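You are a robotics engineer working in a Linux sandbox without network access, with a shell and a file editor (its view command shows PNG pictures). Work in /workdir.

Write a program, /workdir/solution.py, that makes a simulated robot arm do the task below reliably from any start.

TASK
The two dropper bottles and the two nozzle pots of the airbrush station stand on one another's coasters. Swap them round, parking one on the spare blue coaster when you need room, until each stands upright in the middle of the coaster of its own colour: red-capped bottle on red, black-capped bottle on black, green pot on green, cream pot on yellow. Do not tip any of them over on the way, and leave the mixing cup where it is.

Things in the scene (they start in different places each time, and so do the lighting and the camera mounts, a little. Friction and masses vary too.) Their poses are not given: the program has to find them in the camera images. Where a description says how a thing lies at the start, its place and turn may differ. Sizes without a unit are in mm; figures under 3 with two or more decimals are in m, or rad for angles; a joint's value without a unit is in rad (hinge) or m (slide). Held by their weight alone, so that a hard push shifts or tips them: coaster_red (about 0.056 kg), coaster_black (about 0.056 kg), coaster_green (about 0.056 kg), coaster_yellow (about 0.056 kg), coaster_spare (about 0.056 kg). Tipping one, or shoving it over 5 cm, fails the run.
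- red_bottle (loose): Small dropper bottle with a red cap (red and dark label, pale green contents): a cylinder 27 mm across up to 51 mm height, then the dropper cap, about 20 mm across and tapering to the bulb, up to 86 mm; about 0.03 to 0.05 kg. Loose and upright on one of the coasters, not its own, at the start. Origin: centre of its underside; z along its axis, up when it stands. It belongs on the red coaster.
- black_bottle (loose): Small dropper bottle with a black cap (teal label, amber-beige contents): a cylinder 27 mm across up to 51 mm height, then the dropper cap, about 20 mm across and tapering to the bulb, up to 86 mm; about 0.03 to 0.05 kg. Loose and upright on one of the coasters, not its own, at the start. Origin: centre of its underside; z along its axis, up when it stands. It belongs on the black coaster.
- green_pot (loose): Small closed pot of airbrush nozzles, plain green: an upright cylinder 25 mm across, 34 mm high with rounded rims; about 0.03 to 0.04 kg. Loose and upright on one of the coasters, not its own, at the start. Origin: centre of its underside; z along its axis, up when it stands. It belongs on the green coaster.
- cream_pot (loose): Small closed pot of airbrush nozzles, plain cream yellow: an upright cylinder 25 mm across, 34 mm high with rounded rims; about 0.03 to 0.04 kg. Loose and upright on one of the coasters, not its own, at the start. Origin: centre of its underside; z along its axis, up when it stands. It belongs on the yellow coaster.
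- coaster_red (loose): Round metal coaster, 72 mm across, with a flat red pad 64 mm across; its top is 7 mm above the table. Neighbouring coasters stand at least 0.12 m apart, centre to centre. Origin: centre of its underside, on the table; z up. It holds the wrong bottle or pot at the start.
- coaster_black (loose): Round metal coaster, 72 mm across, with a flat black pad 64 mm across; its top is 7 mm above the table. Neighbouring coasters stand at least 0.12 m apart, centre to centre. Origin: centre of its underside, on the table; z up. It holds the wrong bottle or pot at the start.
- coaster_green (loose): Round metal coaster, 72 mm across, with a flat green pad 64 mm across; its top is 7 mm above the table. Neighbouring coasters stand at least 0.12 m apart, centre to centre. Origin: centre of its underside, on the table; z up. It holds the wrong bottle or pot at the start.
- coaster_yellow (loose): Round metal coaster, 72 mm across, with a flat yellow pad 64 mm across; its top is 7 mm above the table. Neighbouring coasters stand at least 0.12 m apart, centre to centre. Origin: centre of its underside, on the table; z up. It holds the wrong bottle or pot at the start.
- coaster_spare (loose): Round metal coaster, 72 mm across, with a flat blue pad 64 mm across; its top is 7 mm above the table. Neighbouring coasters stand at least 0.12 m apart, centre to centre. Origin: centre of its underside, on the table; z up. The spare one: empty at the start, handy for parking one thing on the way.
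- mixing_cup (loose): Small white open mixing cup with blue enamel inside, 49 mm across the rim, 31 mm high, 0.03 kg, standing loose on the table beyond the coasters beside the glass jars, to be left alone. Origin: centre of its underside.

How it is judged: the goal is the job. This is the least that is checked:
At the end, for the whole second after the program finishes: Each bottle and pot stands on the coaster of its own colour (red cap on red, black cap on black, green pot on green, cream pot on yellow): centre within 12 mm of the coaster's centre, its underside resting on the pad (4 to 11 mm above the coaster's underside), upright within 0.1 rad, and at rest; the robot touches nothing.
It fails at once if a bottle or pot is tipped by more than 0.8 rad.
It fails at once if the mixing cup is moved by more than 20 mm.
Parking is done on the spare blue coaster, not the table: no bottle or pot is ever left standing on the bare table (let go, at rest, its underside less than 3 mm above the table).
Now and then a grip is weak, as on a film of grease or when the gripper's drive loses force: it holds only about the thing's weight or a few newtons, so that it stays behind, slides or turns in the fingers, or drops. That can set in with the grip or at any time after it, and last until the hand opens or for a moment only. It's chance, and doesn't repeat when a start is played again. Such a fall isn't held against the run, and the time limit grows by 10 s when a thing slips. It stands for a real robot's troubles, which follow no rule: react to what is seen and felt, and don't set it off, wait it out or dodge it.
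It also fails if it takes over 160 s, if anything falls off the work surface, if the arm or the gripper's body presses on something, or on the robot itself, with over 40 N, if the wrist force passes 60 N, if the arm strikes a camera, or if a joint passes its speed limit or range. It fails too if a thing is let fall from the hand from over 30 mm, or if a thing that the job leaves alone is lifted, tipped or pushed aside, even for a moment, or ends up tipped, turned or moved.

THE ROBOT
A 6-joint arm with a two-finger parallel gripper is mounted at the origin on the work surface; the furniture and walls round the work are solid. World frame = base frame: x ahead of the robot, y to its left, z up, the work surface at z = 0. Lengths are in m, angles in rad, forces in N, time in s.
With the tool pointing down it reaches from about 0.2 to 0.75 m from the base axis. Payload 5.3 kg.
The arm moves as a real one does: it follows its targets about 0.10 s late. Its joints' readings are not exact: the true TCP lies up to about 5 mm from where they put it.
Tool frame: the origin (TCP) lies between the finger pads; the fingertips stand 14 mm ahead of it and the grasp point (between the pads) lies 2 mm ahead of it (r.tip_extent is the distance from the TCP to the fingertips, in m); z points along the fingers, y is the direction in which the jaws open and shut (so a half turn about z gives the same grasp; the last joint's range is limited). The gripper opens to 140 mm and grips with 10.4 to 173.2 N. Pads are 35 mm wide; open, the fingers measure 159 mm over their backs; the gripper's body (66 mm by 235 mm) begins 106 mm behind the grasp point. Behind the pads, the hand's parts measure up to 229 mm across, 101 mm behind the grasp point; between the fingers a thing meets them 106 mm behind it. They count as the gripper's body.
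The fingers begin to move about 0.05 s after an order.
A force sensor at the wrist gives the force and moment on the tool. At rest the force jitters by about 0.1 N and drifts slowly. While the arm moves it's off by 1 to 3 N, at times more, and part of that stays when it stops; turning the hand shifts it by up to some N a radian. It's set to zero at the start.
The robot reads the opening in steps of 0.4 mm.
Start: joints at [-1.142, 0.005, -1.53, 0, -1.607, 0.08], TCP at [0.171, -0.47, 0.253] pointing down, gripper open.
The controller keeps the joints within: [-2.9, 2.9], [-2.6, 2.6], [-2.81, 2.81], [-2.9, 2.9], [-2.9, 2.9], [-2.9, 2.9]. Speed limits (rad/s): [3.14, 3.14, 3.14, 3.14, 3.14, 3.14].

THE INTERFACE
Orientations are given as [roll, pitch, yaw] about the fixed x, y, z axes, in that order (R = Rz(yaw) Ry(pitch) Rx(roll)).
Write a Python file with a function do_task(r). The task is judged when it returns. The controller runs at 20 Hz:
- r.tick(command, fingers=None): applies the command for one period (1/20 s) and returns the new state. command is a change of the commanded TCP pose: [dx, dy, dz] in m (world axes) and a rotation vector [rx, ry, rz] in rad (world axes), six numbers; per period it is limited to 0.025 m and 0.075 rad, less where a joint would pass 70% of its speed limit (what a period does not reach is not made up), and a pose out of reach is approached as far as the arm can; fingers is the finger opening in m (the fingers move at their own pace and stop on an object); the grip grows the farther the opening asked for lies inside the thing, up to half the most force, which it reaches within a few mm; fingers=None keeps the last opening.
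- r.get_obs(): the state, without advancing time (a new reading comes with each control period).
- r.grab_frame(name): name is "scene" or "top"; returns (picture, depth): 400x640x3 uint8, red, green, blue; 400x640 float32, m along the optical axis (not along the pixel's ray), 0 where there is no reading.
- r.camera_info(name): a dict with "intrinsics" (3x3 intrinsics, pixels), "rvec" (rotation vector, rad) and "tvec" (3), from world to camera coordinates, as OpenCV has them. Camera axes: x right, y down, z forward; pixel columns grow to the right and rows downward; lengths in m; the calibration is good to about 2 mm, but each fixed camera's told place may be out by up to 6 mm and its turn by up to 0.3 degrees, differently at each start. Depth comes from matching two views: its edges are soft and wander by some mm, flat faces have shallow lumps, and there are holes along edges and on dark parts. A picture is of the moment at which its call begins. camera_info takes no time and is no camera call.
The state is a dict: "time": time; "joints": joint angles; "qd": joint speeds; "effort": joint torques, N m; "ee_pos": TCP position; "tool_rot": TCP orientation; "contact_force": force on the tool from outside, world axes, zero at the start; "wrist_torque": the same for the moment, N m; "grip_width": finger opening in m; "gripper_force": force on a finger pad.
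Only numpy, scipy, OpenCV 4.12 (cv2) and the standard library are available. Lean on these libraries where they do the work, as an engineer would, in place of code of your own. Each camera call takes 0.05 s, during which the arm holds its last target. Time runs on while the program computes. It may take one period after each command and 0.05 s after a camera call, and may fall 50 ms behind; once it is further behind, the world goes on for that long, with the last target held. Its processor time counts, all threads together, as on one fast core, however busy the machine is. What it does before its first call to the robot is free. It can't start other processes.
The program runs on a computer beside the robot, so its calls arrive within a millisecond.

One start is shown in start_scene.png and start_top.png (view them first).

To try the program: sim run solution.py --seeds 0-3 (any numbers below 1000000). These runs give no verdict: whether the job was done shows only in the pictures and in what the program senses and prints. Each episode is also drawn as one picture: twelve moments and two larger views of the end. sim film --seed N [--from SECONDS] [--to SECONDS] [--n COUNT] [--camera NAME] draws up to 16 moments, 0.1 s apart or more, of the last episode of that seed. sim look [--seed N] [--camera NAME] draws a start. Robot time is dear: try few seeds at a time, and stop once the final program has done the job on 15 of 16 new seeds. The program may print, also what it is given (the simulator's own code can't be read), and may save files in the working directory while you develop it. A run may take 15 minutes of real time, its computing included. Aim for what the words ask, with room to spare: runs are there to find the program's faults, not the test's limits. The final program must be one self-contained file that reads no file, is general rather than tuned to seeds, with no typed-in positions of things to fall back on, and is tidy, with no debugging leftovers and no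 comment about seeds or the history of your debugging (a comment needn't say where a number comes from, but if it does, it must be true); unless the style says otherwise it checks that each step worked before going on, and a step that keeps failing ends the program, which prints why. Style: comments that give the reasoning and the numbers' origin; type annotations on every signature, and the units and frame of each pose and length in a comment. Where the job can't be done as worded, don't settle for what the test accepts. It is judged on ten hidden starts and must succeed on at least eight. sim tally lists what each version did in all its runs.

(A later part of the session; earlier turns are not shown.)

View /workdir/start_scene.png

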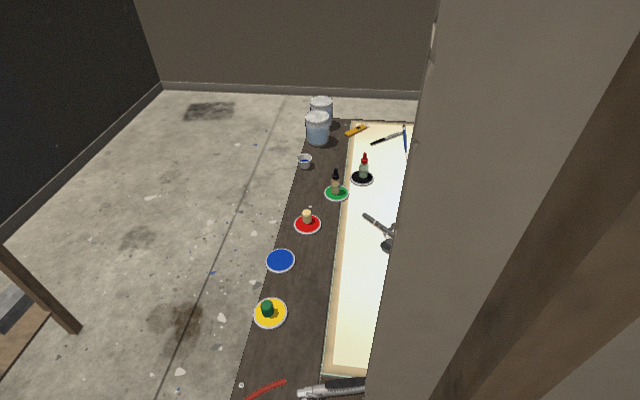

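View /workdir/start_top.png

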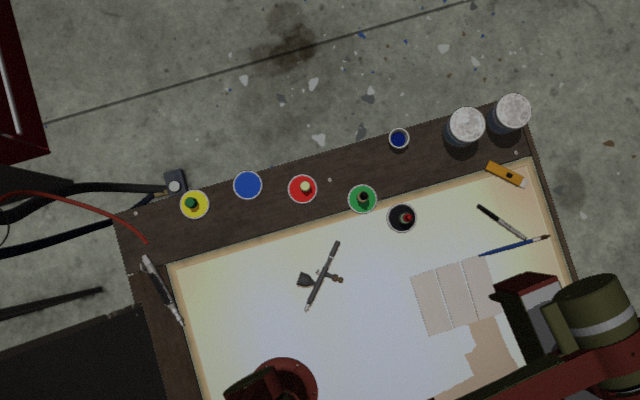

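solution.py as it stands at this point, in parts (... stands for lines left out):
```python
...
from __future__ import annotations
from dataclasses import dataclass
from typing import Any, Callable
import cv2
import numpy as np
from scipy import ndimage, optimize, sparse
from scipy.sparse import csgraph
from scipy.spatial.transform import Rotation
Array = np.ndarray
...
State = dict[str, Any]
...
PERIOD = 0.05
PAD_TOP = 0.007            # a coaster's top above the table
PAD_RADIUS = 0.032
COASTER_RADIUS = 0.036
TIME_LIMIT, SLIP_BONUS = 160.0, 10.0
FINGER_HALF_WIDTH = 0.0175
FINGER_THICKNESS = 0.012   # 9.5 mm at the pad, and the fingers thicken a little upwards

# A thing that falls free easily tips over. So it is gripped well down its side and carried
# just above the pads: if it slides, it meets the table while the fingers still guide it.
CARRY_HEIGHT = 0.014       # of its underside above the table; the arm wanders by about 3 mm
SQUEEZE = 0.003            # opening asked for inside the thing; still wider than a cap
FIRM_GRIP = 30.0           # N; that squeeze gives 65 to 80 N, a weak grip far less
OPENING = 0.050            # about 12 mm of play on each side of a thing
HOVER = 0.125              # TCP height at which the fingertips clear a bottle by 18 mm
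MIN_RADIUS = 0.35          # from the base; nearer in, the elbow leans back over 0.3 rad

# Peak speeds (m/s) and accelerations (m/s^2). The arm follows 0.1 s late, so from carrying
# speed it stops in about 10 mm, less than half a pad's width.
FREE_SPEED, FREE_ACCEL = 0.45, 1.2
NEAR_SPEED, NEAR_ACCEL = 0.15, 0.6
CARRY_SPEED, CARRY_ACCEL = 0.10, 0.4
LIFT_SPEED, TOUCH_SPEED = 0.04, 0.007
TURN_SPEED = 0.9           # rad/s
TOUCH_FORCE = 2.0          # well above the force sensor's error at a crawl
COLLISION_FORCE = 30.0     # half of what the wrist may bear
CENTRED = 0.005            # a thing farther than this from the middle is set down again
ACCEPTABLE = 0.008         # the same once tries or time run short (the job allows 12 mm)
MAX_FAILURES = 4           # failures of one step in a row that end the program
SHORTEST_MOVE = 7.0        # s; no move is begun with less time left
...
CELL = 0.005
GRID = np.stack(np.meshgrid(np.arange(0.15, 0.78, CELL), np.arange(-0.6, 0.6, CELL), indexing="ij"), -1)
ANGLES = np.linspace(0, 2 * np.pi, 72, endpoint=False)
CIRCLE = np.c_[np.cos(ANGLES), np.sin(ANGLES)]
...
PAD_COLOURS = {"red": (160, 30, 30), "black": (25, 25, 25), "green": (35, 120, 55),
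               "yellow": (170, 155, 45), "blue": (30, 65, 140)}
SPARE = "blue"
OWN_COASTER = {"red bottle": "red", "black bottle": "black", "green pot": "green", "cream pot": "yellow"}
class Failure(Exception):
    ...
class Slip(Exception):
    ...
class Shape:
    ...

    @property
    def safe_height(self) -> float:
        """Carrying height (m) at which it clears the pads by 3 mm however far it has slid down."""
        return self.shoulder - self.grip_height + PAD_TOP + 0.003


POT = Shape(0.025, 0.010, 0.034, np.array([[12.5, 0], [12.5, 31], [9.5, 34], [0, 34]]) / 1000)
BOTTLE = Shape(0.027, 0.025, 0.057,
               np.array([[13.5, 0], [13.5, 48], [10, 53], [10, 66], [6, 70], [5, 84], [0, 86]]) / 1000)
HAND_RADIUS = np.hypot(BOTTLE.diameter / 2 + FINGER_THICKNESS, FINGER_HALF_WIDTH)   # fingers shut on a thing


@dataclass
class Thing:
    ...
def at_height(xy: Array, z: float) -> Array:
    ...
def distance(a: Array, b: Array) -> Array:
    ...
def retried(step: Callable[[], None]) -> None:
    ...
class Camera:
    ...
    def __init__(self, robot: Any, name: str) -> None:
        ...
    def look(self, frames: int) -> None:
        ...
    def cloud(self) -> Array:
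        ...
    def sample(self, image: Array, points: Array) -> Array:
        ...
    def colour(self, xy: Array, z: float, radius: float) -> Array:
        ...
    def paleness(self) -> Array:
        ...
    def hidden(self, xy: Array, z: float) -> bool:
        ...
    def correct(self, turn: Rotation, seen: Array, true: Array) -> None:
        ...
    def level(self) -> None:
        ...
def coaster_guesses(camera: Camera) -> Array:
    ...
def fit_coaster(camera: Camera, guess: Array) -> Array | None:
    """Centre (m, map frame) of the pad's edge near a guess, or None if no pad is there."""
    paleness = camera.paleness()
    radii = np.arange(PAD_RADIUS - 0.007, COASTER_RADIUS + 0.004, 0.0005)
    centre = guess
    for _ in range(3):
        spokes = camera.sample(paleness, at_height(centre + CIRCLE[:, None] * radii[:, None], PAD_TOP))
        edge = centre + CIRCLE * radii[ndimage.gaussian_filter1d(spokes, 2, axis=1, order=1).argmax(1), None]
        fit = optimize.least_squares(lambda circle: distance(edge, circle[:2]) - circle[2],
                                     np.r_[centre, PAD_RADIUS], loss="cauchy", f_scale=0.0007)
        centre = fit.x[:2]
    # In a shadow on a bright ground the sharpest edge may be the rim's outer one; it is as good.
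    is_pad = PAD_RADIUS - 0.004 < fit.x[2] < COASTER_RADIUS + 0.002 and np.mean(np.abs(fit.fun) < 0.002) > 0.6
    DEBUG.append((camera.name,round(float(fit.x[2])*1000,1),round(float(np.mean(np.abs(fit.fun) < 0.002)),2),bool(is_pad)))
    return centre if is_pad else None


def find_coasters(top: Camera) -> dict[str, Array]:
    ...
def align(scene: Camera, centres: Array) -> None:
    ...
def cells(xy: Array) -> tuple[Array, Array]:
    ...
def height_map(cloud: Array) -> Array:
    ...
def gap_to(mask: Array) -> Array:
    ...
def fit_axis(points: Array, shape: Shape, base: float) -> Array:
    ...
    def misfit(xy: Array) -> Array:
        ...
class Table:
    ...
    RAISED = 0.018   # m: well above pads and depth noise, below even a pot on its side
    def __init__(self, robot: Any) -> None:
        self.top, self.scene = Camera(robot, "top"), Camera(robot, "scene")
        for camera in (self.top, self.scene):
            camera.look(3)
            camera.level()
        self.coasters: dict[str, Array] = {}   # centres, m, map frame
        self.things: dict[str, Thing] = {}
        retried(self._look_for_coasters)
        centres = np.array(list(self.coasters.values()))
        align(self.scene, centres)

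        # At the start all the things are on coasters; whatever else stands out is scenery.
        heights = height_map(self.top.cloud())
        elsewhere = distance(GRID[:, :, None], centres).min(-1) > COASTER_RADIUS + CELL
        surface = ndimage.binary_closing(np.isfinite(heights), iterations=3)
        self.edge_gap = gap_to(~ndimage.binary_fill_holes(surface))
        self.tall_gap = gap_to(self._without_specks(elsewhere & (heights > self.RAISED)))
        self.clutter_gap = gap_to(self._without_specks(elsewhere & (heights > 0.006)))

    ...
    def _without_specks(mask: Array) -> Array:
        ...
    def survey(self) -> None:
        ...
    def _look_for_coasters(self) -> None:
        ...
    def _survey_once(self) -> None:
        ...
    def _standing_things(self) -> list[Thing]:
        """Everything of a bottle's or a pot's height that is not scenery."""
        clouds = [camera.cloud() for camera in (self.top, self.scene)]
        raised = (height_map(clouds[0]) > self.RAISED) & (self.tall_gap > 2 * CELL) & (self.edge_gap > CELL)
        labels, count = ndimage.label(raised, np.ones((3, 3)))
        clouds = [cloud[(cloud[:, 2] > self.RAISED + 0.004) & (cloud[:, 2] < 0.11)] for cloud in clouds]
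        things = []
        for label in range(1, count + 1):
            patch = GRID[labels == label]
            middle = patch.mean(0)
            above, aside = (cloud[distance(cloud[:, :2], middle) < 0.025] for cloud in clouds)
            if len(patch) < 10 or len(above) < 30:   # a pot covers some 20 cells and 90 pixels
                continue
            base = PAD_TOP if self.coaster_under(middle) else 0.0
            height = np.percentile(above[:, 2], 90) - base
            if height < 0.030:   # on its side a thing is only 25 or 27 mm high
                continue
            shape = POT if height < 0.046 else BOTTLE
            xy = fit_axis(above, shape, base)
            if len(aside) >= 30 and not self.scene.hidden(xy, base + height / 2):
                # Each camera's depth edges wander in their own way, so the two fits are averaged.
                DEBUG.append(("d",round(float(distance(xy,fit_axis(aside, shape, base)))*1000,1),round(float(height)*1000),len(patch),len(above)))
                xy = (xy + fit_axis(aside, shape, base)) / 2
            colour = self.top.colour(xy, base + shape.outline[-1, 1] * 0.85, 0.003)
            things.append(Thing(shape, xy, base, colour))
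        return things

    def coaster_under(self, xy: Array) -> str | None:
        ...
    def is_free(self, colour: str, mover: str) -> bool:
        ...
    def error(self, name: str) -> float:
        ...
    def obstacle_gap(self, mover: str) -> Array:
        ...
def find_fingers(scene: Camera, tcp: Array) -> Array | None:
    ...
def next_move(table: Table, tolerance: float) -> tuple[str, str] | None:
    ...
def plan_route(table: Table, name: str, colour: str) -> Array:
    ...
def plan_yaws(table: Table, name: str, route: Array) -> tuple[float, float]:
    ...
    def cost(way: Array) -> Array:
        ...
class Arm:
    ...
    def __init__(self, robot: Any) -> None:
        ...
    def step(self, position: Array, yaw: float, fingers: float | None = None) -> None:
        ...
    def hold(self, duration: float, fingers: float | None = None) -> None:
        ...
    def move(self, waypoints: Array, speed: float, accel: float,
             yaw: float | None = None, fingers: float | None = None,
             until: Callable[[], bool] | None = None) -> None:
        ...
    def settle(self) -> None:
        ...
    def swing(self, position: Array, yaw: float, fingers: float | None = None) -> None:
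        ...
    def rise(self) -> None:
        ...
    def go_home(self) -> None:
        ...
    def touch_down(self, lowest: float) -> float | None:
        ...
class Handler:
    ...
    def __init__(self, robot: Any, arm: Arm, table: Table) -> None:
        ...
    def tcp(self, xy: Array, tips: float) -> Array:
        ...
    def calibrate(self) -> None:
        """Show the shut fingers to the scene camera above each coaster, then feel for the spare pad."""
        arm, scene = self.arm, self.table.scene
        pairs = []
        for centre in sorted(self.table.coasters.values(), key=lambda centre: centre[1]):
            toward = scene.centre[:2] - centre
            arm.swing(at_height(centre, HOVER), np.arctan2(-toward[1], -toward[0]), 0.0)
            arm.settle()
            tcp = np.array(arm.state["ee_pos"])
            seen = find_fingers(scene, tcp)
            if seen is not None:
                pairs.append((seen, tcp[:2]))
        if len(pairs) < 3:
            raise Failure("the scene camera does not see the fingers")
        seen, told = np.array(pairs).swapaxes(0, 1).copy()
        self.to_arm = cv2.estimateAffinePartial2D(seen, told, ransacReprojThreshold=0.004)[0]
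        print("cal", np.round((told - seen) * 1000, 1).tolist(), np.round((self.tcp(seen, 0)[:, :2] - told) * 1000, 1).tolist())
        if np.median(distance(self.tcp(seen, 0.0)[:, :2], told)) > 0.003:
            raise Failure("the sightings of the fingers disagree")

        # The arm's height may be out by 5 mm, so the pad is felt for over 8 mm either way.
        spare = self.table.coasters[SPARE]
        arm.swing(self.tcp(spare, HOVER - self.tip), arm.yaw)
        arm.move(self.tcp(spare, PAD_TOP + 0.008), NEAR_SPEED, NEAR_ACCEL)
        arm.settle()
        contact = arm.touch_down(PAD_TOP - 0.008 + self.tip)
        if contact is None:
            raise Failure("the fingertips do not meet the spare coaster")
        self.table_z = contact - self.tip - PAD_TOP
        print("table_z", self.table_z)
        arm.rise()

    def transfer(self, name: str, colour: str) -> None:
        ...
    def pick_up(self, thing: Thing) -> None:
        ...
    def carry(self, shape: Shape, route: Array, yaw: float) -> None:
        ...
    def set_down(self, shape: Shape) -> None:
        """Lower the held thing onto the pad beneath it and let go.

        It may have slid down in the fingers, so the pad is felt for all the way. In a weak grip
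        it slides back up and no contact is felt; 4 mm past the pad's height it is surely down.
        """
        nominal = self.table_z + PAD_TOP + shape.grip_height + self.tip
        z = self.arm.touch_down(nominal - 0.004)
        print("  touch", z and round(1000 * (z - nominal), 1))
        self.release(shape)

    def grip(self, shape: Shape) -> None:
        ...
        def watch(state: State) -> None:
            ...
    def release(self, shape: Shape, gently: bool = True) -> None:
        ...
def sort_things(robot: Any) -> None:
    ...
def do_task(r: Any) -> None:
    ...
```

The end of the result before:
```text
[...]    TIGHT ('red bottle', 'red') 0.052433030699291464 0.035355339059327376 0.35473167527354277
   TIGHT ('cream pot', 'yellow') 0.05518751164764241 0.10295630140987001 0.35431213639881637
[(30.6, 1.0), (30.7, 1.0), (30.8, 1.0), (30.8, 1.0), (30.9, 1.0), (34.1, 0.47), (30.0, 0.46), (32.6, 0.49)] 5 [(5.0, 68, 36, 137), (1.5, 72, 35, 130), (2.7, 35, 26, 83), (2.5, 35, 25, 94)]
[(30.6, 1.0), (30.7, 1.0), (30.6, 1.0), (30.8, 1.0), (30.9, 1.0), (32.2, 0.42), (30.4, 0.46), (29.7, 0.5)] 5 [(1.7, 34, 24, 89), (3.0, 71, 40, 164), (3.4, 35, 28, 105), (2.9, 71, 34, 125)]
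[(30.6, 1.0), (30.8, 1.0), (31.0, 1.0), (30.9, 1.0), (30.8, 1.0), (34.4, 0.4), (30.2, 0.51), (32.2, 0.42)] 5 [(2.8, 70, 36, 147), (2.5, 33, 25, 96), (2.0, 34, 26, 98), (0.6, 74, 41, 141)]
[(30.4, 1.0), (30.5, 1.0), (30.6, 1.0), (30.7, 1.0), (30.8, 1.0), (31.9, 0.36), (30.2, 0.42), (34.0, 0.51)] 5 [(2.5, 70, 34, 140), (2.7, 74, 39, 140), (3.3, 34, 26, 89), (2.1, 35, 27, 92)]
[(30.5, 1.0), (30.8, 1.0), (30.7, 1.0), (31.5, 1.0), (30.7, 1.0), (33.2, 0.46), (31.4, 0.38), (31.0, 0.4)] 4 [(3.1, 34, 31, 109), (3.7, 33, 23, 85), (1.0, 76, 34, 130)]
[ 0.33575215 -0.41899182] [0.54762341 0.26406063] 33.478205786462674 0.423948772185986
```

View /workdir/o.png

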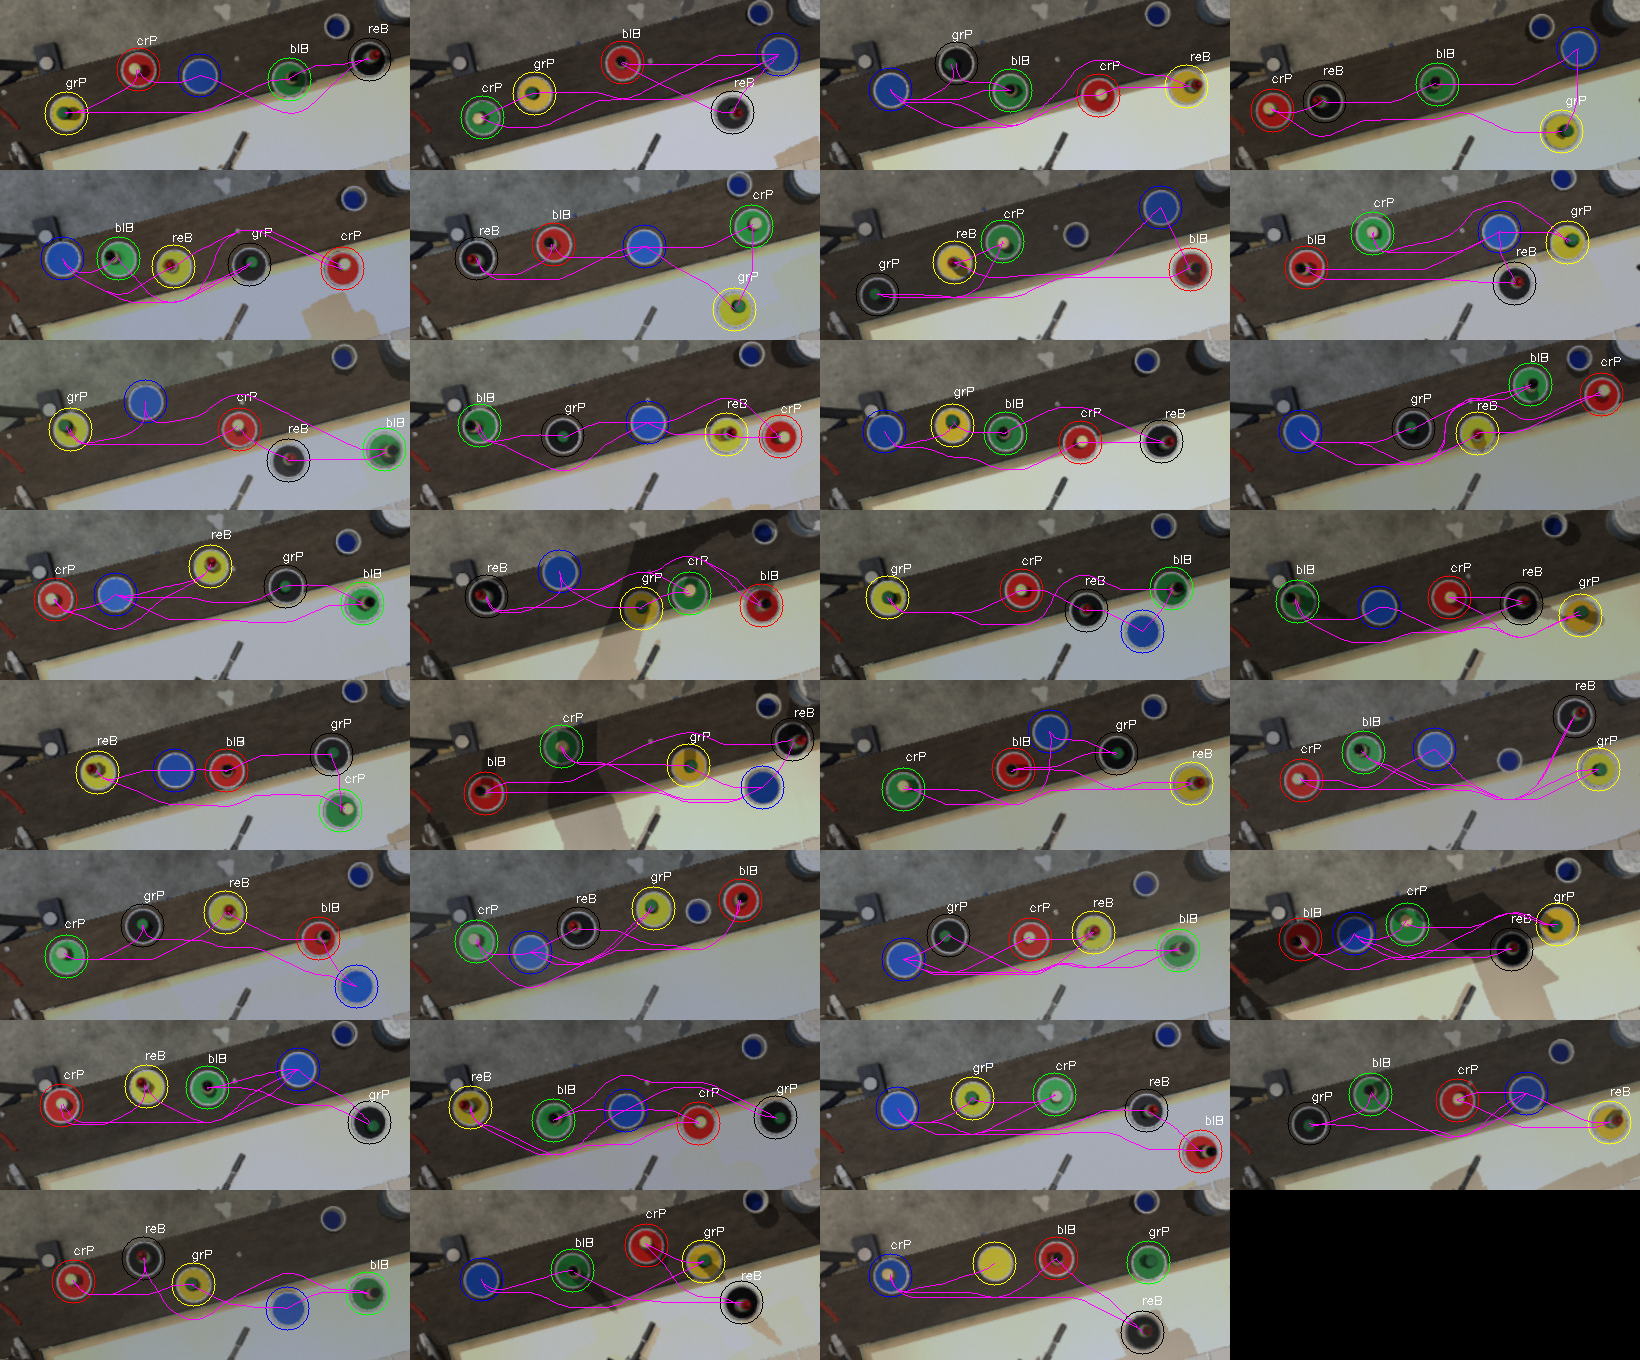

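```bash
cd /workdir; python3 - <<'E'
import re
t=open('solution.py').read()
def rep(a,b):
    global t
    assert t.count(a)==1,(a,t.count(a));t=t.replace(a,b)
t=''.join(l for l in t.splitlines(True) if not re.search(r'DEBUG|print\("(cal|table_z|  touch|  miss)',l))
rep("< 0.002) > 0.6\n","< 0.002) > 0.7\n")
rep("height < 0.030: ","height < 0.029: ")
rep("        z = self.arm.touch_down(nominal - 0.004)\n","        self.arm.touch_down(nominal - 0.004)\n")
rep('''        self.tall_gap = gap_to(self._without_specks(elsewhere & (heights > self.RAISED)))
        self.clutter_gap = gap_to(self._without_specks(elsewhere & (heights > 0.006)))
''','''        clutter = self._without_specks(elsewhere & (heights > 0.006))
        self.clutter_gap = gap_to(clutter)
        # Soft depth edges make thin walls, such as the cup's, look low; so what adjoins a tall part is tall too.
        tall = self._without_specks(clutter & (heights > self.RAISED))
        self.tall_gap = gap_to(ndimage.binary_dilation(tall, iterations=4, mask=clutter))
''')
rep("        self.edge_gap = ","        # The three gaps: m from each GRID cell to the table's edge, to any scenery, to tall scenery.\n        self.edge_gap = ")
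rep('''        self.to_arm = cv2.estimateAffinePartial2D(seen, told, ransacReprojThreshold=0.004)[0]
        if np.median(''','''        self.to_arm = cv2.estimateAffinePartial2D(seen, told, ransacReprojThreshold=0.004)[0]
        if self.to_arm is None or np.median(''')
rep("that squeeze gives 65 to 80 N","that squeeze gives some 80 N")
rep("the arm wanders by about 3 mm","the arm wanders by a few mm")
rep("POT = Shape(","# The sizes are the task's; the rounding of rims and shoulders and the caps' taper are estimates.\nPOT = Shape(")
open('solution.py','w').write(t)
E
OMP_NUM_THREADS=1 OPENBLAS_NUM_THREADS=1 python3 off2.py | grep -v '^\[\] 0'; awk 'length>120{print FILENAME": "FNR": "length}' solution.py; cat solution.py
```

```text
   TIGHT ('green pot', 'green') 0.053333074389220456 0.0670820393249937 0.3555096204507272
   TIGHT ('black bottle', 'black') 0.05590971191601306 0.06041522986797286 0.3552125808091447
   TIGHT ('red bottle', 'red') 0.05282706711140109 0.08732124598286489 0.35534377227148956
   TIGHT ('cream pot', 'yellow') 0.04286076778076095 0.0670820393249937 0.4582032179281321
   TIGHT ('black bottle', 'black') 0.055216792890137215 0.044721359549995794 0.3590061687372192
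   TIGHT ('cream pot', 'yellow') 0.053985628946164085 0.026925824035672518 0.37009323598564514
   TIGHT ('red bottle', 'red') 0.052433030699291464 0.035355339059327376 0.35473167527354277
   TIGHT ('cream pot', 'yellow') 0.05518751164764241 0.10295630140987001 0.35431213639881637
[ 0.33575215 -0.41899182] [0.54762341 0.26406063] 33.478205786462674 0.423948772185986
"""Sort two dropper bottles and two nozzle pots onto the coasters of their own colours.

The program looks, makes one move, and looks again, so every move is checked, and a
thing that slipped is simply found where it now stands.

Lengths are in m, angles in rad, times in s, forces in N. Two frames are used:
  map frame  the world frame as the top camera has it, levelled on the table (z = 0);
  arm frame  the world frame as the joint readings have it.
They differ by up to some 15 mm, more than the job allows, so the difference is measured.
"""
from __future__ import annotations

from dataclasses import dataclass
from typing import Any, Callable

import cv2
import numpy as np
from scipy import ndimage, optimize, sparse
from scipy.sparse import csgraph
from scipy.spatial.transform import Rotation

Array = np.ndarray
State = dict[str, Any]

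# From the task description.
PERIOD = 0.05
PAD_TOP = 0.007            # a coaster's top above the table
PAD_RADIUS = 0.032
COASTER_RADIUS = 0.036
TIME_LIMIT, SLIP_BONUS = 160.0, 10.0
FINGER_HALF_WIDTH = 0.0175
FINGER_THICKNESS = 0.012   # 9.5 mm at the pad, and the fingers thicken a little upwards

# A thing that falls free easily tips over. So it is gripped well down its side and carried
# just above the pads: if it slides, it meets the table while the fingers still guide it.
CARRY_HEIGHT = 0.014       # of its underside above the table; the arm wanders by a few mm
SQUEEZE = 0.003            # opening asked for inside the thing; still wider than a cap
FIRM_GRIP = 30.0           # N; that squeeze gives some 80 N, a weak grip far less
OPENING = 0.050            # about 12 mm of play on each side of a thing
HOVER = 0.125              # TCP height at which the fingertips clear a bottle by 18 mm
MIN_RADIUS = 0.35          # from the base; nearer in, the elbow leans back over 0.3 rad

# Peak speeds (m/s) and accelerations (m/s^2). The arm follows 0.1 s late, so from carrying
# speed it stops in about 10 mm, less than half a pad's width.
FREE_SPEED, FREE_ACCEL = 0.45, 1.2
NEAR_SPEED, NEAR_ACCEL = 0.15, 0.6
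CARRY_SPEED, CARRY_ACCEL = 0.10, 0.4
LIFT_SPEED, TOUCH_SPEED = 0.04, 0.007
TURN_SPEED = 0.9           # rad/s
TOUCH_FORCE = 2.0          # well above the force sensor's error at a crawl
COLLISION_FORCE = 30.0     # half of what the wrist may bear

CENTRED = 0.005            # a thing farther than this from the middle is set down again
ACCEPTABLE = 0.008         # the same once tries or time run short (the job allows 12 mm)
MAX_FAILURES = 4           # failures of one step in a row that end the program
SHORTEST_MOVE = 7.0        # s; no move is begun with less time left

# Ground plan of the arm's forward workspace: cell centres (x, y), map frame.
CELL = 0.005
GRID = np.stack(np.meshgrid(np.arange(0.15, 0.78, CELL), np.arange(-0.6, 0.6, CELL), indexing="ij"), -1)
ANGLES = np.linspace(0, 2 * np.pi, 72, endpoint=False)
CIRCLE = np.c_[np.cos(ANGLES), np.sin(ANGLES)]

# Nominal pad colours (red, green, blue); only their likeness to the seen ones matters.
PAD_COLOURS = {"red": (160, 30, 30), "black": (25, 25, 25), "green": (35, 120, 55),
               "yellow": (170, 155, 45), "blue": (30, 65, 140)}
SPARE = "blue"
OWN_COASTER = {"red bottle": "red", "black bottle": "black", "green pot": "green", "cream pot": "yellow"}


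class Failure(Exception):
    """The job cannot go on; the message says why."""


class Slip(Exception):
    """The thing is not, or is no longer, in the fingers."""


@dataclass(frozen=True)
class Shape:
    """A solid of revolution; lengths in m, in its own frame (origin on the underside)."""
    diameter: float
    grip_height: float   # of the fingertips; the pads then bear about its centre of mass or above
    shoulder: float      # above this it is narrower than the opening that grips it
    outline: Array       # (radius, height) points from the base's edge to the top

    @property
    def safe_height(self) -> float:
        """Carrying height (m) at which it clears the pads by 3 mm however far it has slid down."""
        return self.shoulder - self.grip_height + PAD_TOP + 0.003


# The sizes are the task's; the rounding of rims and shoulders and the caps' taper are estimates.
POT = Shape(0.025, 0.010, 0.034, np.array([[12.5, 0], [12.5, 31], [9.5, 34], [0, 34]]) / 1000)
BOTTLE = Shape(0.027, 0.025, 0.057,
               np.array([[13.5, 0], [13.5, 48], [10, 53], [10, 66], [6, 70], [5, 84], [0, 86]]) / 1000)
HAND_RADIUS = np.hypot(BOTTLE.diameter / 2 + FINGER_THICKNESS, FINGER_HALF_WIDTH)   # fingers shut on a thing


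@dataclass
class Thing:
    shape: Shape
    xy: Array          # its axis, m, map frame
    base: float        # height of its underside, m, map frame
    colour: Array      # red, green, blue of its cap or lid


def at_height(xy: Array, z: float) -> Array:
    """Points (..., 2) put at height z; m, any frame."""
    return np.concatenate([xy, np.full(xy.shape[:-1] + (1,), z)], -1)


def distance(a: Array, b: Array) -> Array:
    """Distance along the last axis; m, both in the same frame."""
    return np.linalg.norm(a - b, axis=-1)


def retried(step: Callable[[], None]) -> None:
    """Run a step, giving it up to three tries."""
    for tries_left in (2, 1, 0):
        try:
            return step()
        except Failure:
            if not tries_left:
                raise


# ---------------------------------------------------------------------------- seeing

class Camera:
    """A fixed camera whose pose is corrected into the map frame; keeps its latest view."""

    def __init__(self, robot: Any, name: str) -> None:
        self.robot, self.name = robot, name
        info = robot.camera_info(name)
        self.intrinsics = np.asarray(info["intrinsics"])
        self.rotation = cv2.Rodrigues(np.asarray(info["rvec"], float))[0]   # map -> camera
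        self.centre = -self.rotation.T @ np.asarray(info["tvec"])           # m, map frame
        self.picture = np.empty((0, 0, 3), np.float32)
        self.points = np.empty((0, 0, 3), np.float32)   # m, camera frame; NaN in holes

    def look(self, frames: int) -> None:
        """Take a new view, averaged over some frames to thin out noise and holes."""
        pictures, depths = map(np.array, zip(*(self.robot.grab_frame(self.name) for _ in range(frames))))
        readings = (depths > 0).sum(0)
        depth = np.where(2 * readings >= frames, depths.sum(0) / np.maximum(readings, 1), np.nan)
        rows, columns = np.indices(depth.shape)
        (fx, _, cx), (_, fy, cy) = self.intrinsics[:2]
        self.picture = pictures.mean(0, dtype=np.float32)
        self.points = np.dstack([(columns - cx) / fx * depth, (rows - cy) / fy * depth, depth])

    def cloud(self) -> Array:
        """The view's points (n, 3); m, map frame."""
        points = self.points[np.isfinite(self.points[..., 2])]
        return points @ self.rotation + self.centre

    def sample(self, image: Array, points: Array) -> Array:
        """The image's values where the points (a, b, 3; m, map frame) appear in it."""
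        pixels = (points - self.centre) @ (self.intrinsics @ self.rotation).T
        return cv2.remap(image, (pixels[..., :2] / pixels[..., 2:]).astype(np.float32), None, cv2.INTER_LINEAR)

    def colour(self, xy: Array, z: float, radius: float) -> Array:
        """Median colour on a level circle about (xy, z); m, map frame."""
        return np.median(self.sample(self.picture, at_height(xy + radius * CIRCLE[None], z))[0], axis=0)

    def paleness(self) -> Array:
        """Logarithm of the picture's weakest colour channel, so that shadows leave its steps unchanged.

        It is low on every pad, as they are black or strongly coloured, and high on their metal rims.
        """
        return np.log(self.picture.min(-1) + 5)

    def hidden(self, xy: Array, z: float) -> bool:
        """Whether something near the camera covers anything within 25 mm of (xy, z); m, map frame."""
        ring = at_height(xy + 0.025 * CIRCLE[None], z)
        seen = self.sample(self.points[..., 2].astype(np.float32), ring)
        return bool((seen < 0.6 * (ring - self.centre) @ self.rotation[2]).any())

    def correct(self, turn: Rotation, seen: Array, true: Array) -> None:
        """Turn the camera's pose and shift it so that the point `seen` goes to `true` (m, map frame)."""
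        self.rotation = self.rotation @ turn.as_matrix().T
        self.centre = turn.apply(self.centre - seen) + true

    def level(self) -> None:
        """Correct height and tilt so that the table, the big plane near z = 0, lies at z = 0."""
        points = self.cloud()[::9]
        points = points[(np.abs(points[:, 2]) < 0.02) & (points[:, 0] > 0.2)
                        & (np.hypot(points[:, 0], points[:, 1]) < 0.75)]
        if len(points) < 300:
            raise Failure(f"the {self.name} camera does not see the table")
        middle = points[:, :2].mean(0)
        design = at_height(points[:, :2] - middle, 1.0)
        slope_x, slope_y, height = optimize.least_squares(
            lambda plane: design @ plane - points[:, 2], np.zeros(3), loss="cauchy", f_scale=0.002).x
        self.correct(Rotation.from_rotvec([-slope_y, slope_x, 0]), at_height(middle, height), at_height(middle, 0.0))


def coaster_guesses(camera: Camera) -> Array:
    """Rough centres (n, 2; m, map frame) of dark discs in pale rims on the table, the likeliest first."""
    step = 0.002
    plan = np.stack(np.meshgrid(*(np.arange(low, high, step) for low, high in zip(GRID[0, 0], GRID[-1, -1])),
                                indexing="ij"), -1)
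    points = at_height(plan, PAD_TOP)
    paleness = camera.sample(camera.paleness(), points)
    heights = np.nan_to_num(camera.points @ camera.rotation[:, 2] + camera.centre[2]).astype(np.float32)
    on_table = (np.abs(camera.sample(heights, points) - PAD_TOP) < 0.012).astype(np.float32)
    radius = np.hypot(*np.mgrid[-20:21, -20:21]) * step
    rim = (radius > PAD_RADIUS + 0.0005) & (radius < COASTER_RADIUS - 0.0005)
    pad = (radius > PAD_RADIUS - 0.007) & (radius < PAD_RADIUS - 0.0015)
    score = cv2.filter2D(paleness, -1, rim / rim.sum() - pad / pad.sum())
    score *= cv2.filter2D(on_table, -1, pad / pad.sum()) > 0.6
    peaks = (score == ndimage.maximum_filter(score, 41)) & (score > 0.1)
    return plan[peaks][np.argsort(-score[peaks])]


def fit_coaster(camera: Camera, guess: Array) -> Array | None:
    """Centre (m, map frame) of the pad's edge near a guess, or None if no pad is there."""
    paleness = camera.paleness()
    radii = np.arange(PAD_RADIUS - 0.007, COASTER_RADIUS + 0.004, 0.0005)
    centre = guess
    for _ in range(3):
        spokes = camera.sample(paleness, at_height(centre + CIRCLE[:, None] * radii[:, None], PAD_TOP))
        edge = centre + CIRCLE * radii[ndimage.gaussian_filter1d(spokes, 2, axis=1, order=1).argmax(1), None]
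        fit = optimize.least_squares(lambda circle: distance(edge, circle[:2]) - circle[2],
                                     np.r_[centre, PAD_RADIUS], loss="cauchy", f_scale=0.0007)
        centre = fit.x[:2]
    # In a shadow on a bright ground the sharpest edge may be the rim's outer one; it is as good.
    is_pad = PAD_RADIUS - 0.004 < fit.x[2] < COASTER_RADIUS + 0.002 and np.mean(np.abs(fit.fun) < 0.002) > 0.7
    return centre if is_pad else None


def find_coasters(top: Camera) -> dict[str, Array]:
    """The five coasters' centres (m, map frame) by colour."""
    fits = (fit_coaster(top, guess) for guess in coaster_guesses(top)[:8])
    centres = [centre for centre in fits if centre is not None][:len(PAD_COLOURS)]
    if len(centres) < len(PAD_COLOURS):
        raise Failure(f"only {len(centres)} of the coasters can be seen")
    # Colours are compared as logarithms less their mean, which takes out the brightness.
    seen = np.log([top.colour(centre, PAD_TOP, 0.027) + 20 for centre in centres])
    nominal = np.log(np.array(list(PAD_COLOURS.values())) + 20)
    seen, nominal = (colours - colours.mean(1, keepdims=True) for colours in (seen, nominal))
    order = optimize.linear_sum_assignment(distance(nominal[:, None], seen))[1]
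    return {colour: centres[index] for colour, index in zip(PAD_COLOURS, order)}


def align(scene: Camera, centres: Array) -> None:
    """Bring the scene camera into the map frame by the coasters' centres (n, 2; m, map frame)."""
    guesses = coaster_guesses(scene)
    pairs = []
    for centre in centres:
        near = guesses[distance(guesses, centre) < 0.03]
        seen = fit_coaster(scene, near[0]) if len(near) and not scene.hidden(centre, PAD_TOP) else None
        if seen is not None:
            pairs.append((centre, seen))
    if len(pairs) < 2:
        raise Failure("the scene camera sees too few coasters to be aligned with the top camera")
    true, seen = at_height(np.array(pairs), 0.0).swapaxes(0, 1)
    # The vertical is added to both sets, so that coasters in a straight row leave no tilt open.
    turn = Rotation.align_vectors(*(np.vstack([points - points.mean(0), [0, 0, 1]]) for points in (true, seen)))[0]
    scene.correct(turn, seen.mean(0), true.mean(0))


def cells(xy: Array) -> tuple[Array, Array]:
    """GRID indices of points (..., 2; m, map frame); those outside go to the border."""
    index = np.clip(np.round((xy - GRID[0, 0]) / CELL).astype(int), 0, np.array(GRID.shape[:2]) - 1)
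    return index[..., 0], index[..., 1]


def height_map(cloud: Array) -> Array:
    """Mean height (m, map frame) of the points in each GRID cell; NaN off the table and in holes."""
    cloud = cloud[(cloud[:, 2] > -0.015) & (cloud[:, 2] < 0.2)]   # neither the floor nor the raised hand
    index = np.ravel_multi_index(cells(cloud[:, :2]), GRID.shape[:2])
    count, total = (np.bincount(index, weights, GRID[..., 0].size) for weights in (None, cloud[:, 2]))
    return np.where(count > 0, total / np.maximum(count, 1), np.nan).reshape(GRID.shape[:2])


def gap_to(mask: Array) -> Array:
    """Distance (m) from each GRID cell to the nearest cell of the mask."""
    return ndimage.distance_transform_edt(~mask) * CELL


def fit_axis(points: Array, shape: Shape, base: float) -> Array:
    """Axis (x, y) of the upright shape that best fits the points (n, 3); m, map frame."""
< truncated lines 293-490 >
...he thing, and even a weak grip keeps it upright.
    """
    gap = np.minimum(table.obstacle_gap(name), table.clutter_gap)
    # Joint 6 is about joint 1 less the yaw, which for these yaws keeps it inside +-2.9.
    yaws = np.arange(-1.8, 1.31, 0.1)
    across, jaws = np.c_[np.cos(yaws), np.sin(yaws)], np.c_[np.sin(yaws), -np.cos(yaws)]   # tool x and y
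    back = OPENING / 2 + FINGER_THICKNESS
    corners = np.array([x * across + y * jaws
                        for x in (-FINGER_HALF_WIDTH, 0, FINGER_HALF_WIDTH) for y in (-back, back)])

    def cost(way: Array) -> Array:
        """Of each yaw at the first point of a way (n, 2; m, map frame)."""
        heading = way[np.abs(distance(way, way[0]) - 0.045).argmin()] - way[0]
        room = gap[cells(way[0] + corners)].min(0)
        return 200 * np.maximum(0, 0.015 - room) + np.abs(across @ heading) / 0.045

    # Small charges on turning from the arm's rest, and on turning with the thing, settle ties.
    total = (cost(route) + 0.05 * yaws)[:, None] + cost(route[::-1]) + 0.2 * (yaws[:, None] - yaws) ** 2
    first, last = np.unravel_index(total.argmin(), total.shape)
    return float(yaws[first]), float(yaws[last])


# ---------------------------------------------------------------------------- moving

class Arm:
    """Moves the hand, which always points down. Positions are of the TCP: m, arm frame."""

    def __init__(self, robot: Any) -> None:
        self.robot = robot
        self.state: State = robot.get_obs()
        self.target = np.array(self.state["ee_pos"], float)
        self.yaw = float(self.state["tool_rot"][2])
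        self.home = self.target.copy(), self.yaw   # from here it hides nothing from the cameras
        self.watch: Callable[[State], None] | None = None   # called every period; may raise

    def step(self, position: Array, yaw: float, fingers: float | None = None) -> None:
        """One control period toward a position (m, arm frame), yaw (rad) and opening (m)."""
        self.state = self.robot.tick(np.r_[position - self.target, 0, 0, yaw - self.yaw], fingers)
        self.target, self.yaw = position, yaw
        if self.watch:
            self.watch(self.state)

    def hold(self, duration: float, fingers: float | None = None) -> None:
        for _ in range(round(duration / PERIOD)):
            self.step(self.target, self.yaw, fingers)

    def move(self, waypoints: Array, speed: float, accel: float,
             yaw: float | None = None, fingers: float | None = None,
             until: Callable[[], bool] | None = None) -> None:
        """Go through the waypoints (n, 3; m, arm frame) with a trapezoid of speed, or stop short `until`."""
        points = np.vstack([self.target, waypoints])
        along = np.r_[0, np.cumsum(distance(points[1:], points[:-1]))]
        first_yaw, turn = self.yaw, 0.0 if yaw is None else yaw - self.yaw
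        cruise = max(along[-1] / speed, abs(turn) / TURN_SPEED, np.sqrt(along[-1] / accel), PERIOD)
        ramp = max(along[-1] / cruise / accel, 0.3 * (abs(turn) > 0.1), PERIOD)
        profile = np.convolve(*(np.ones(int(np.ceil(span / PERIOD))) for span in (cruise, ramp)))
        for share in np.cumsum(profile) / profile.sum():
            if until and until():
                return
            position = np.array([np.interp(share * along[-1], along, axis) for axis in points.T])
            self.step(position, first_yaw + share * turn, fingers)
            if np.linalg.norm(self.state["contact_force"]) > COLLISION_FORCE:
                raise Failure("the hand has run into something")

    def settle(self) -> None:
        """Wait for the arm, which follows late; joint friction may leave it a mm or two short."""
        for _ in range(16):
            self.hold(PERIOD)
            if distance(self.state["ee_pos"], self.target) < 0.001 and np.abs(self.state["qd"]).max() < 0.03:
                return
        if distance(self.state["ee_pos"], self.target) > 0.004:
            raise Failure(f"the arm does not reach {np.round(self.target, 3)}")

    def swing(self, position: Array, yaw: float, fingers: float | None = None) -> None:
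        """Travel above the things to a position (m, arm frame) on an arc about the base.

        On a straight line the hand would pass nearer the base, and the elbow would lean back
        into the board that stands beside it.
        """
        ends = [(np.hypot(x, y), np.arctan2(y, x), z) for x, y, z in (self.target, position)]
        radius, bearing, z = np.linspace(*ends, 40).T
        self.move(np.c_[radius * np.cos(bearing), radius * np.sin(bearing), z], FREE_SPEED, FREE_ACCEL, yaw, fingers)

    def rise(self) -> None:
        """Straight up, clear of the things."""
        self.move(at_height(self.target[:2], max(HOVER, self.target[2])), 2 * NEAR_SPEED, FREE_ACCEL)

    def go_home(self) -> None:
        self.rise()
        self.swing(*self.home)
        self.hold(0.15)

    def touch_down(self, lowest: float) -> float | None:
        """Creep down to a contact and return its height; None if none comes above `lowest` (m, arm frame)."""
        forces = []
        for _ in range(4):
            self.hold(PERIOD)
            forces.append(self.state["contact_force"][2])
        while self.state["ee_pos"][2] > lowest and self.target[2] > lowest - 0.004:
            self.step(self.target - [0, 0, TOUCH_SPEED * PERIOD], self.yaw)
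            if self.state["contact_force"][2] - np.mean(forces) > TOUCH_FORCE:
                height = float(self.state["ee_pos"][2])
                self.step(at_height(self.target[:2], height), self.yaw)   # take back the lag
                return height
        return None


class Handler:
    """Picks and places things, given in the map frame."""

    def __init__(self, robot: Any, arm: Arm, table: Table) -> None:
        self.arm, self.table = arm, table
        self.tip = float(robot.tip_extent)   # m from the TCP down to the fingertips
        self.to_arm = np.eye(2, 3)           # (x, y, 1) in the map frame -> (x, y) in the arm frame, m
        self.table_z = 0.0                   # m, arm frame
        self.faltered = False                # whether the present grip has felt weak at any time

    def tcp(self, xy: Array, tips: float) -> Array:
        """TCP (m, arm frame) that puts the fingertips at xy and height `tips` (m, map frame)."""
        return at_height(at_height(xy, 1.0) @ self.to_arm.T, self.table_z + tips + self.tip)

    def calibrate(self) -> None:
        """Show the shut fingers to the scene camera above each coaster, then feel for the spare pad."""
        arm, scene = self.arm, self.table.scene
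        pairs = []
        for centre in sorted(self.table.coasters.values(), key=lambda centre: centre[1]):
            toward = scene.centre[:2] - centre
            arm.swing(at_height(centre, HOVER), np.arctan2(-toward[1], -toward[0]), 0.0)
            arm.settle()
            tcp = np.array(arm.state["ee_pos"])
            seen = find_fingers(scene, tcp)
            if seen is not None:
                pairs.append((seen, tcp[:2]))
        if len(pairs) < 3:
            raise Failure("the scene camera does not see the fingers")
        seen, told = np.array(pairs).swapaxes(0, 1).copy()
        self.to_arm = cv2.estimateAffinePartial2D(seen, told, ransacReprojThreshold=0.004)[0]
        if self.to_arm is None or np.median(distance(self.tcp(seen, 0.0)[:, :2], told)) > 0.003:
            raise Failure("the sightings of the fingers disagree")

        # The arm's height may be out by 5 mm, so the pad is felt for over 8 mm either way.
        spare = self.table.coasters[SPARE]
        arm.swing(self.tcp(spare, HOVER - self.tip), arm.yaw)
        arm.move(self.tcp(spare, PAD_TOP + 0.008), NEAR_SPEED, NEAR_ACCEL)
        arm.settle()
        contact = arm.touch_down(PAD_TOP - 0.008 + self.tip)
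        if contact is None:
            raise Failure("the fingertips do not meet the spare coaster")
        self.table_z = contact - self.tip - PAD_TOP
        arm.rise()

    def transfer(self, name: str, colour: str) -> None:
        """Put a thing in the middle of a coaster. Raises Slip, with the hand open, if it is lost."""
        arm, thing = self.arm, self.table.things[name]
        route = plan_route(self.table, name, colour)
        first_yaw, last_yaw = plan_yaws(self.table, name, route)
        arm.swing(self.tcp(thing.xy, HOVER - self.tip), first_yaw, OPENING)
        arm.settle()
        try:
            self.pick_up(thing)
            self.carry(thing.shape, route, last_yaw)
            self.set_down(thing.shape)
        except Slip:
            self.release(thing.shape, gently=False)
            arm.hold(0.3)   # lets it stop rocking before the fingers rise past it
            raise

    def pick_up(self, thing: Thing) -> None:
        """Grip a thing and lift it to carrying height; on a coaster, renew a grip that falters."""
        arm, shape = self.arm, thing.shape
        on_coaster = thing.base > 0   # only there may it be let go again
        tips = max(thing.base + shape.grip_height, PAD_TOP + 0.005)   # clear of a coaster beside it
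        for _ in range(MAX_FAILURES):
            arm.move(self.tcp(thing.xy, tips), NEAR_SPEED, NEAR_ACCEL)
            arm.settle()
            self.grip(shape)
            if self.faltered and on_coaster:
                self.release(shape)
            else:
                arm.move(self.tcp(thing.xy, CARRY_HEIGHT + shape.grip_height), LIFT_SPEED, CARRY_ACCEL)
                arm.settle()
                if not (self.faltered and on_coaster):
                    return
                self.set_down(shape)
            print(f"{arm.state['time']:5.1f} s: the grip is weak; gripping again")
        raise Failure(f"the grip was weak {MAX_FAILURES} times running")

    def carry(self, shape: Shape, route: Array, yaw: float) -> None:
        """Carry the held thing along the route (n, 2; m, map frame), turning to the yaw (rad)."""
        arm = self.arm
        # Where no way round the low clutter was found, the thing goes over it.
        extra = Table.RAISED if self.table.clutter_gap[cells(route)].min() < HAND_RADIUS - CELL else 0.0
        way = self.tcp(route, CARRY_HEIGHT + extra + shape.grip_height)
        arm.move(way, CARRY_SPEED, CARRY_ACCEL, yaw, until=lambda: self.faltered)
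        if distance(arm.target, way[-1]) > 0.002:
            print(f"{arm.state['time']:5.1f} s: the grip falters; stopping to see if it holds")
            arm.hold(0.4)
            if arm.state["gripper_force"] < FIRM_GRIP:
                # It may be left here, and on a rim it would topple: ease it wholly on or off the coaster.
                rims = np.abs(distance(route[:, None], np.array(list(self.table.coasters.values()))) - COASTER_RADIUS)
                level = way[rims.min(1) > shape.diameter / 2 + 0.003]
                if len(level):
                    arm.move(level[distance(level, arm.target).argmin()], LIFT_SPEED, CARRY_ACCEL)
                    arm.hold(0.2)
            # It may have slid down, even to the table. Lifted to the safe height, it either
            # stays behind, upright, or hangs clear of the coasters.
            rest = way[distance(way, arm.target).argmin():] + [0, 0, shape.safe_height - CARRY_HEIGHT]
            arm.move(at_height(arm.target[:2], rest[0, 2]), LIFT_SPEED, CARRY_ACCEL)
            arm.hold(0.4)
            arm.move(rest, CARRY_SPEED * 0.7, CARRY_ACCEL / 2, yaw)
        arm.settle()

    def set_down(self, shape: Shape) -> None:
        """Lower the held thing onto the pad beneath it and let go.

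        It may have slid down in the fingers, so the pad is felt for all the way. In a weak grip
        it slides back up and no contact is felt; 4 mm past the pad's height it is surely down.
        """
        nominal = self.table_z + PAD_TOP + shape.grip_height + self.tip
        self.arm.touch_down(nominal - 0.004)
        self.release(shape)

    def grip(self, shape: Shape) -> None:
        """Close on a thing, slowly so as to centre it without rocking it, and watch the grip from then on."""
        arm = self.arm
        asked = shape.diameter - SQUEEZE
        for opening in np.linspace(OPENING, asked, 12):
            arm.hold(PERIOD, opening)
        arm.hold(0.3)
        firm = max(FIRM_GRIP, 0.85 * arm.state["gripper_force"])   # a sound grip is steady within 1 N
        unloaded, self.faltered = 0, False

        def watch(state: State) -> None:
            nonlocal unloaded
            self.faltered |= state["gripper_force"] < firm
            # Empty fingers close to the opening asked for; a failing drive may just go slack.
            unloaded = unloaded + 1 if state["gripper_force"] < 0.05 else 0
            if unloaded >= (1 if state["grip_width"] < asked + 0.001 else 6):
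                raise Slip

        arm.watch = watch
        watch(arm.state)

    def release(self, shape: Shape, gently: bool = True) -> None:
        """Open, if gently then slowly at first, and check that the fingers are off the thing."""
        self.arm.watch = None
        easing = shape.diameter + np.array([0, 0.002, 0.004]) if gently else []
        for opening in (*easing, *[OPENING] * 40):
            self.arm.hold(PERIOD, opening)
            if self.arm.state["grip_width"] > OPENING - 0.003:
                return
        raise Failure("the fingers do not open")


def sort_things(robot: Any) -> None:
    arm = Arm(robot)
    table = Table(robot)
    table.survey()
    handler = Handler(robot, arm, table)
    handler.calibrate()

    failures = dict.fromkeys(OWN_COASTER, 0)
    recentrings = 0
    deadline = TIME_LIMIT
    while True:
        time_left = deadline - arm.state["time"]
        move = next_move(table, CENTRED if recentrings < 3 and time_left > 30 else ACCEPTABLE)
        if move is None:
            break
        name, colour = move
        if time_left < SHORTEST_MOVE:
            raise Failure(f"there is no time left to move the {name}")
        print(f"{arm.state['time']:5.1f} s: {name} to the {colour} coaster")
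        recentrings += table.coaster_under(table.things[name].xy) == colour
        try:
            handler.transfer(name, colour)
        except Slip:
            print(f"{arm.state['time']:5.1f} s: the {name} has slipped out of the fingers")
            deadline += SLIP_BONUS
        arm.go_home()
        table.survey()
        arrived = distance(table.things[name].xy, table.coasters[colour]) <= ACCEPTABLE
        failures[name] = 0 if arrived else failures[name] + 1
        if failures[name] >= MAX_FAILURES:
            raise Failure(f"the {name} did not get to the {colour} coaster in {MAX_FAILURES} tries")
    print(f"{arm.state['time']:5.1f} s: done; off centre: "
          + ", ".join(f"{name} {1000 * table.error(name):.1f} mm" for name in OWN_COASTER))


def do_task(r: Any) -> None:
    try:
        sort_things(r)
    except Failure as failure:
        print(f"stopped: {failure}")
```

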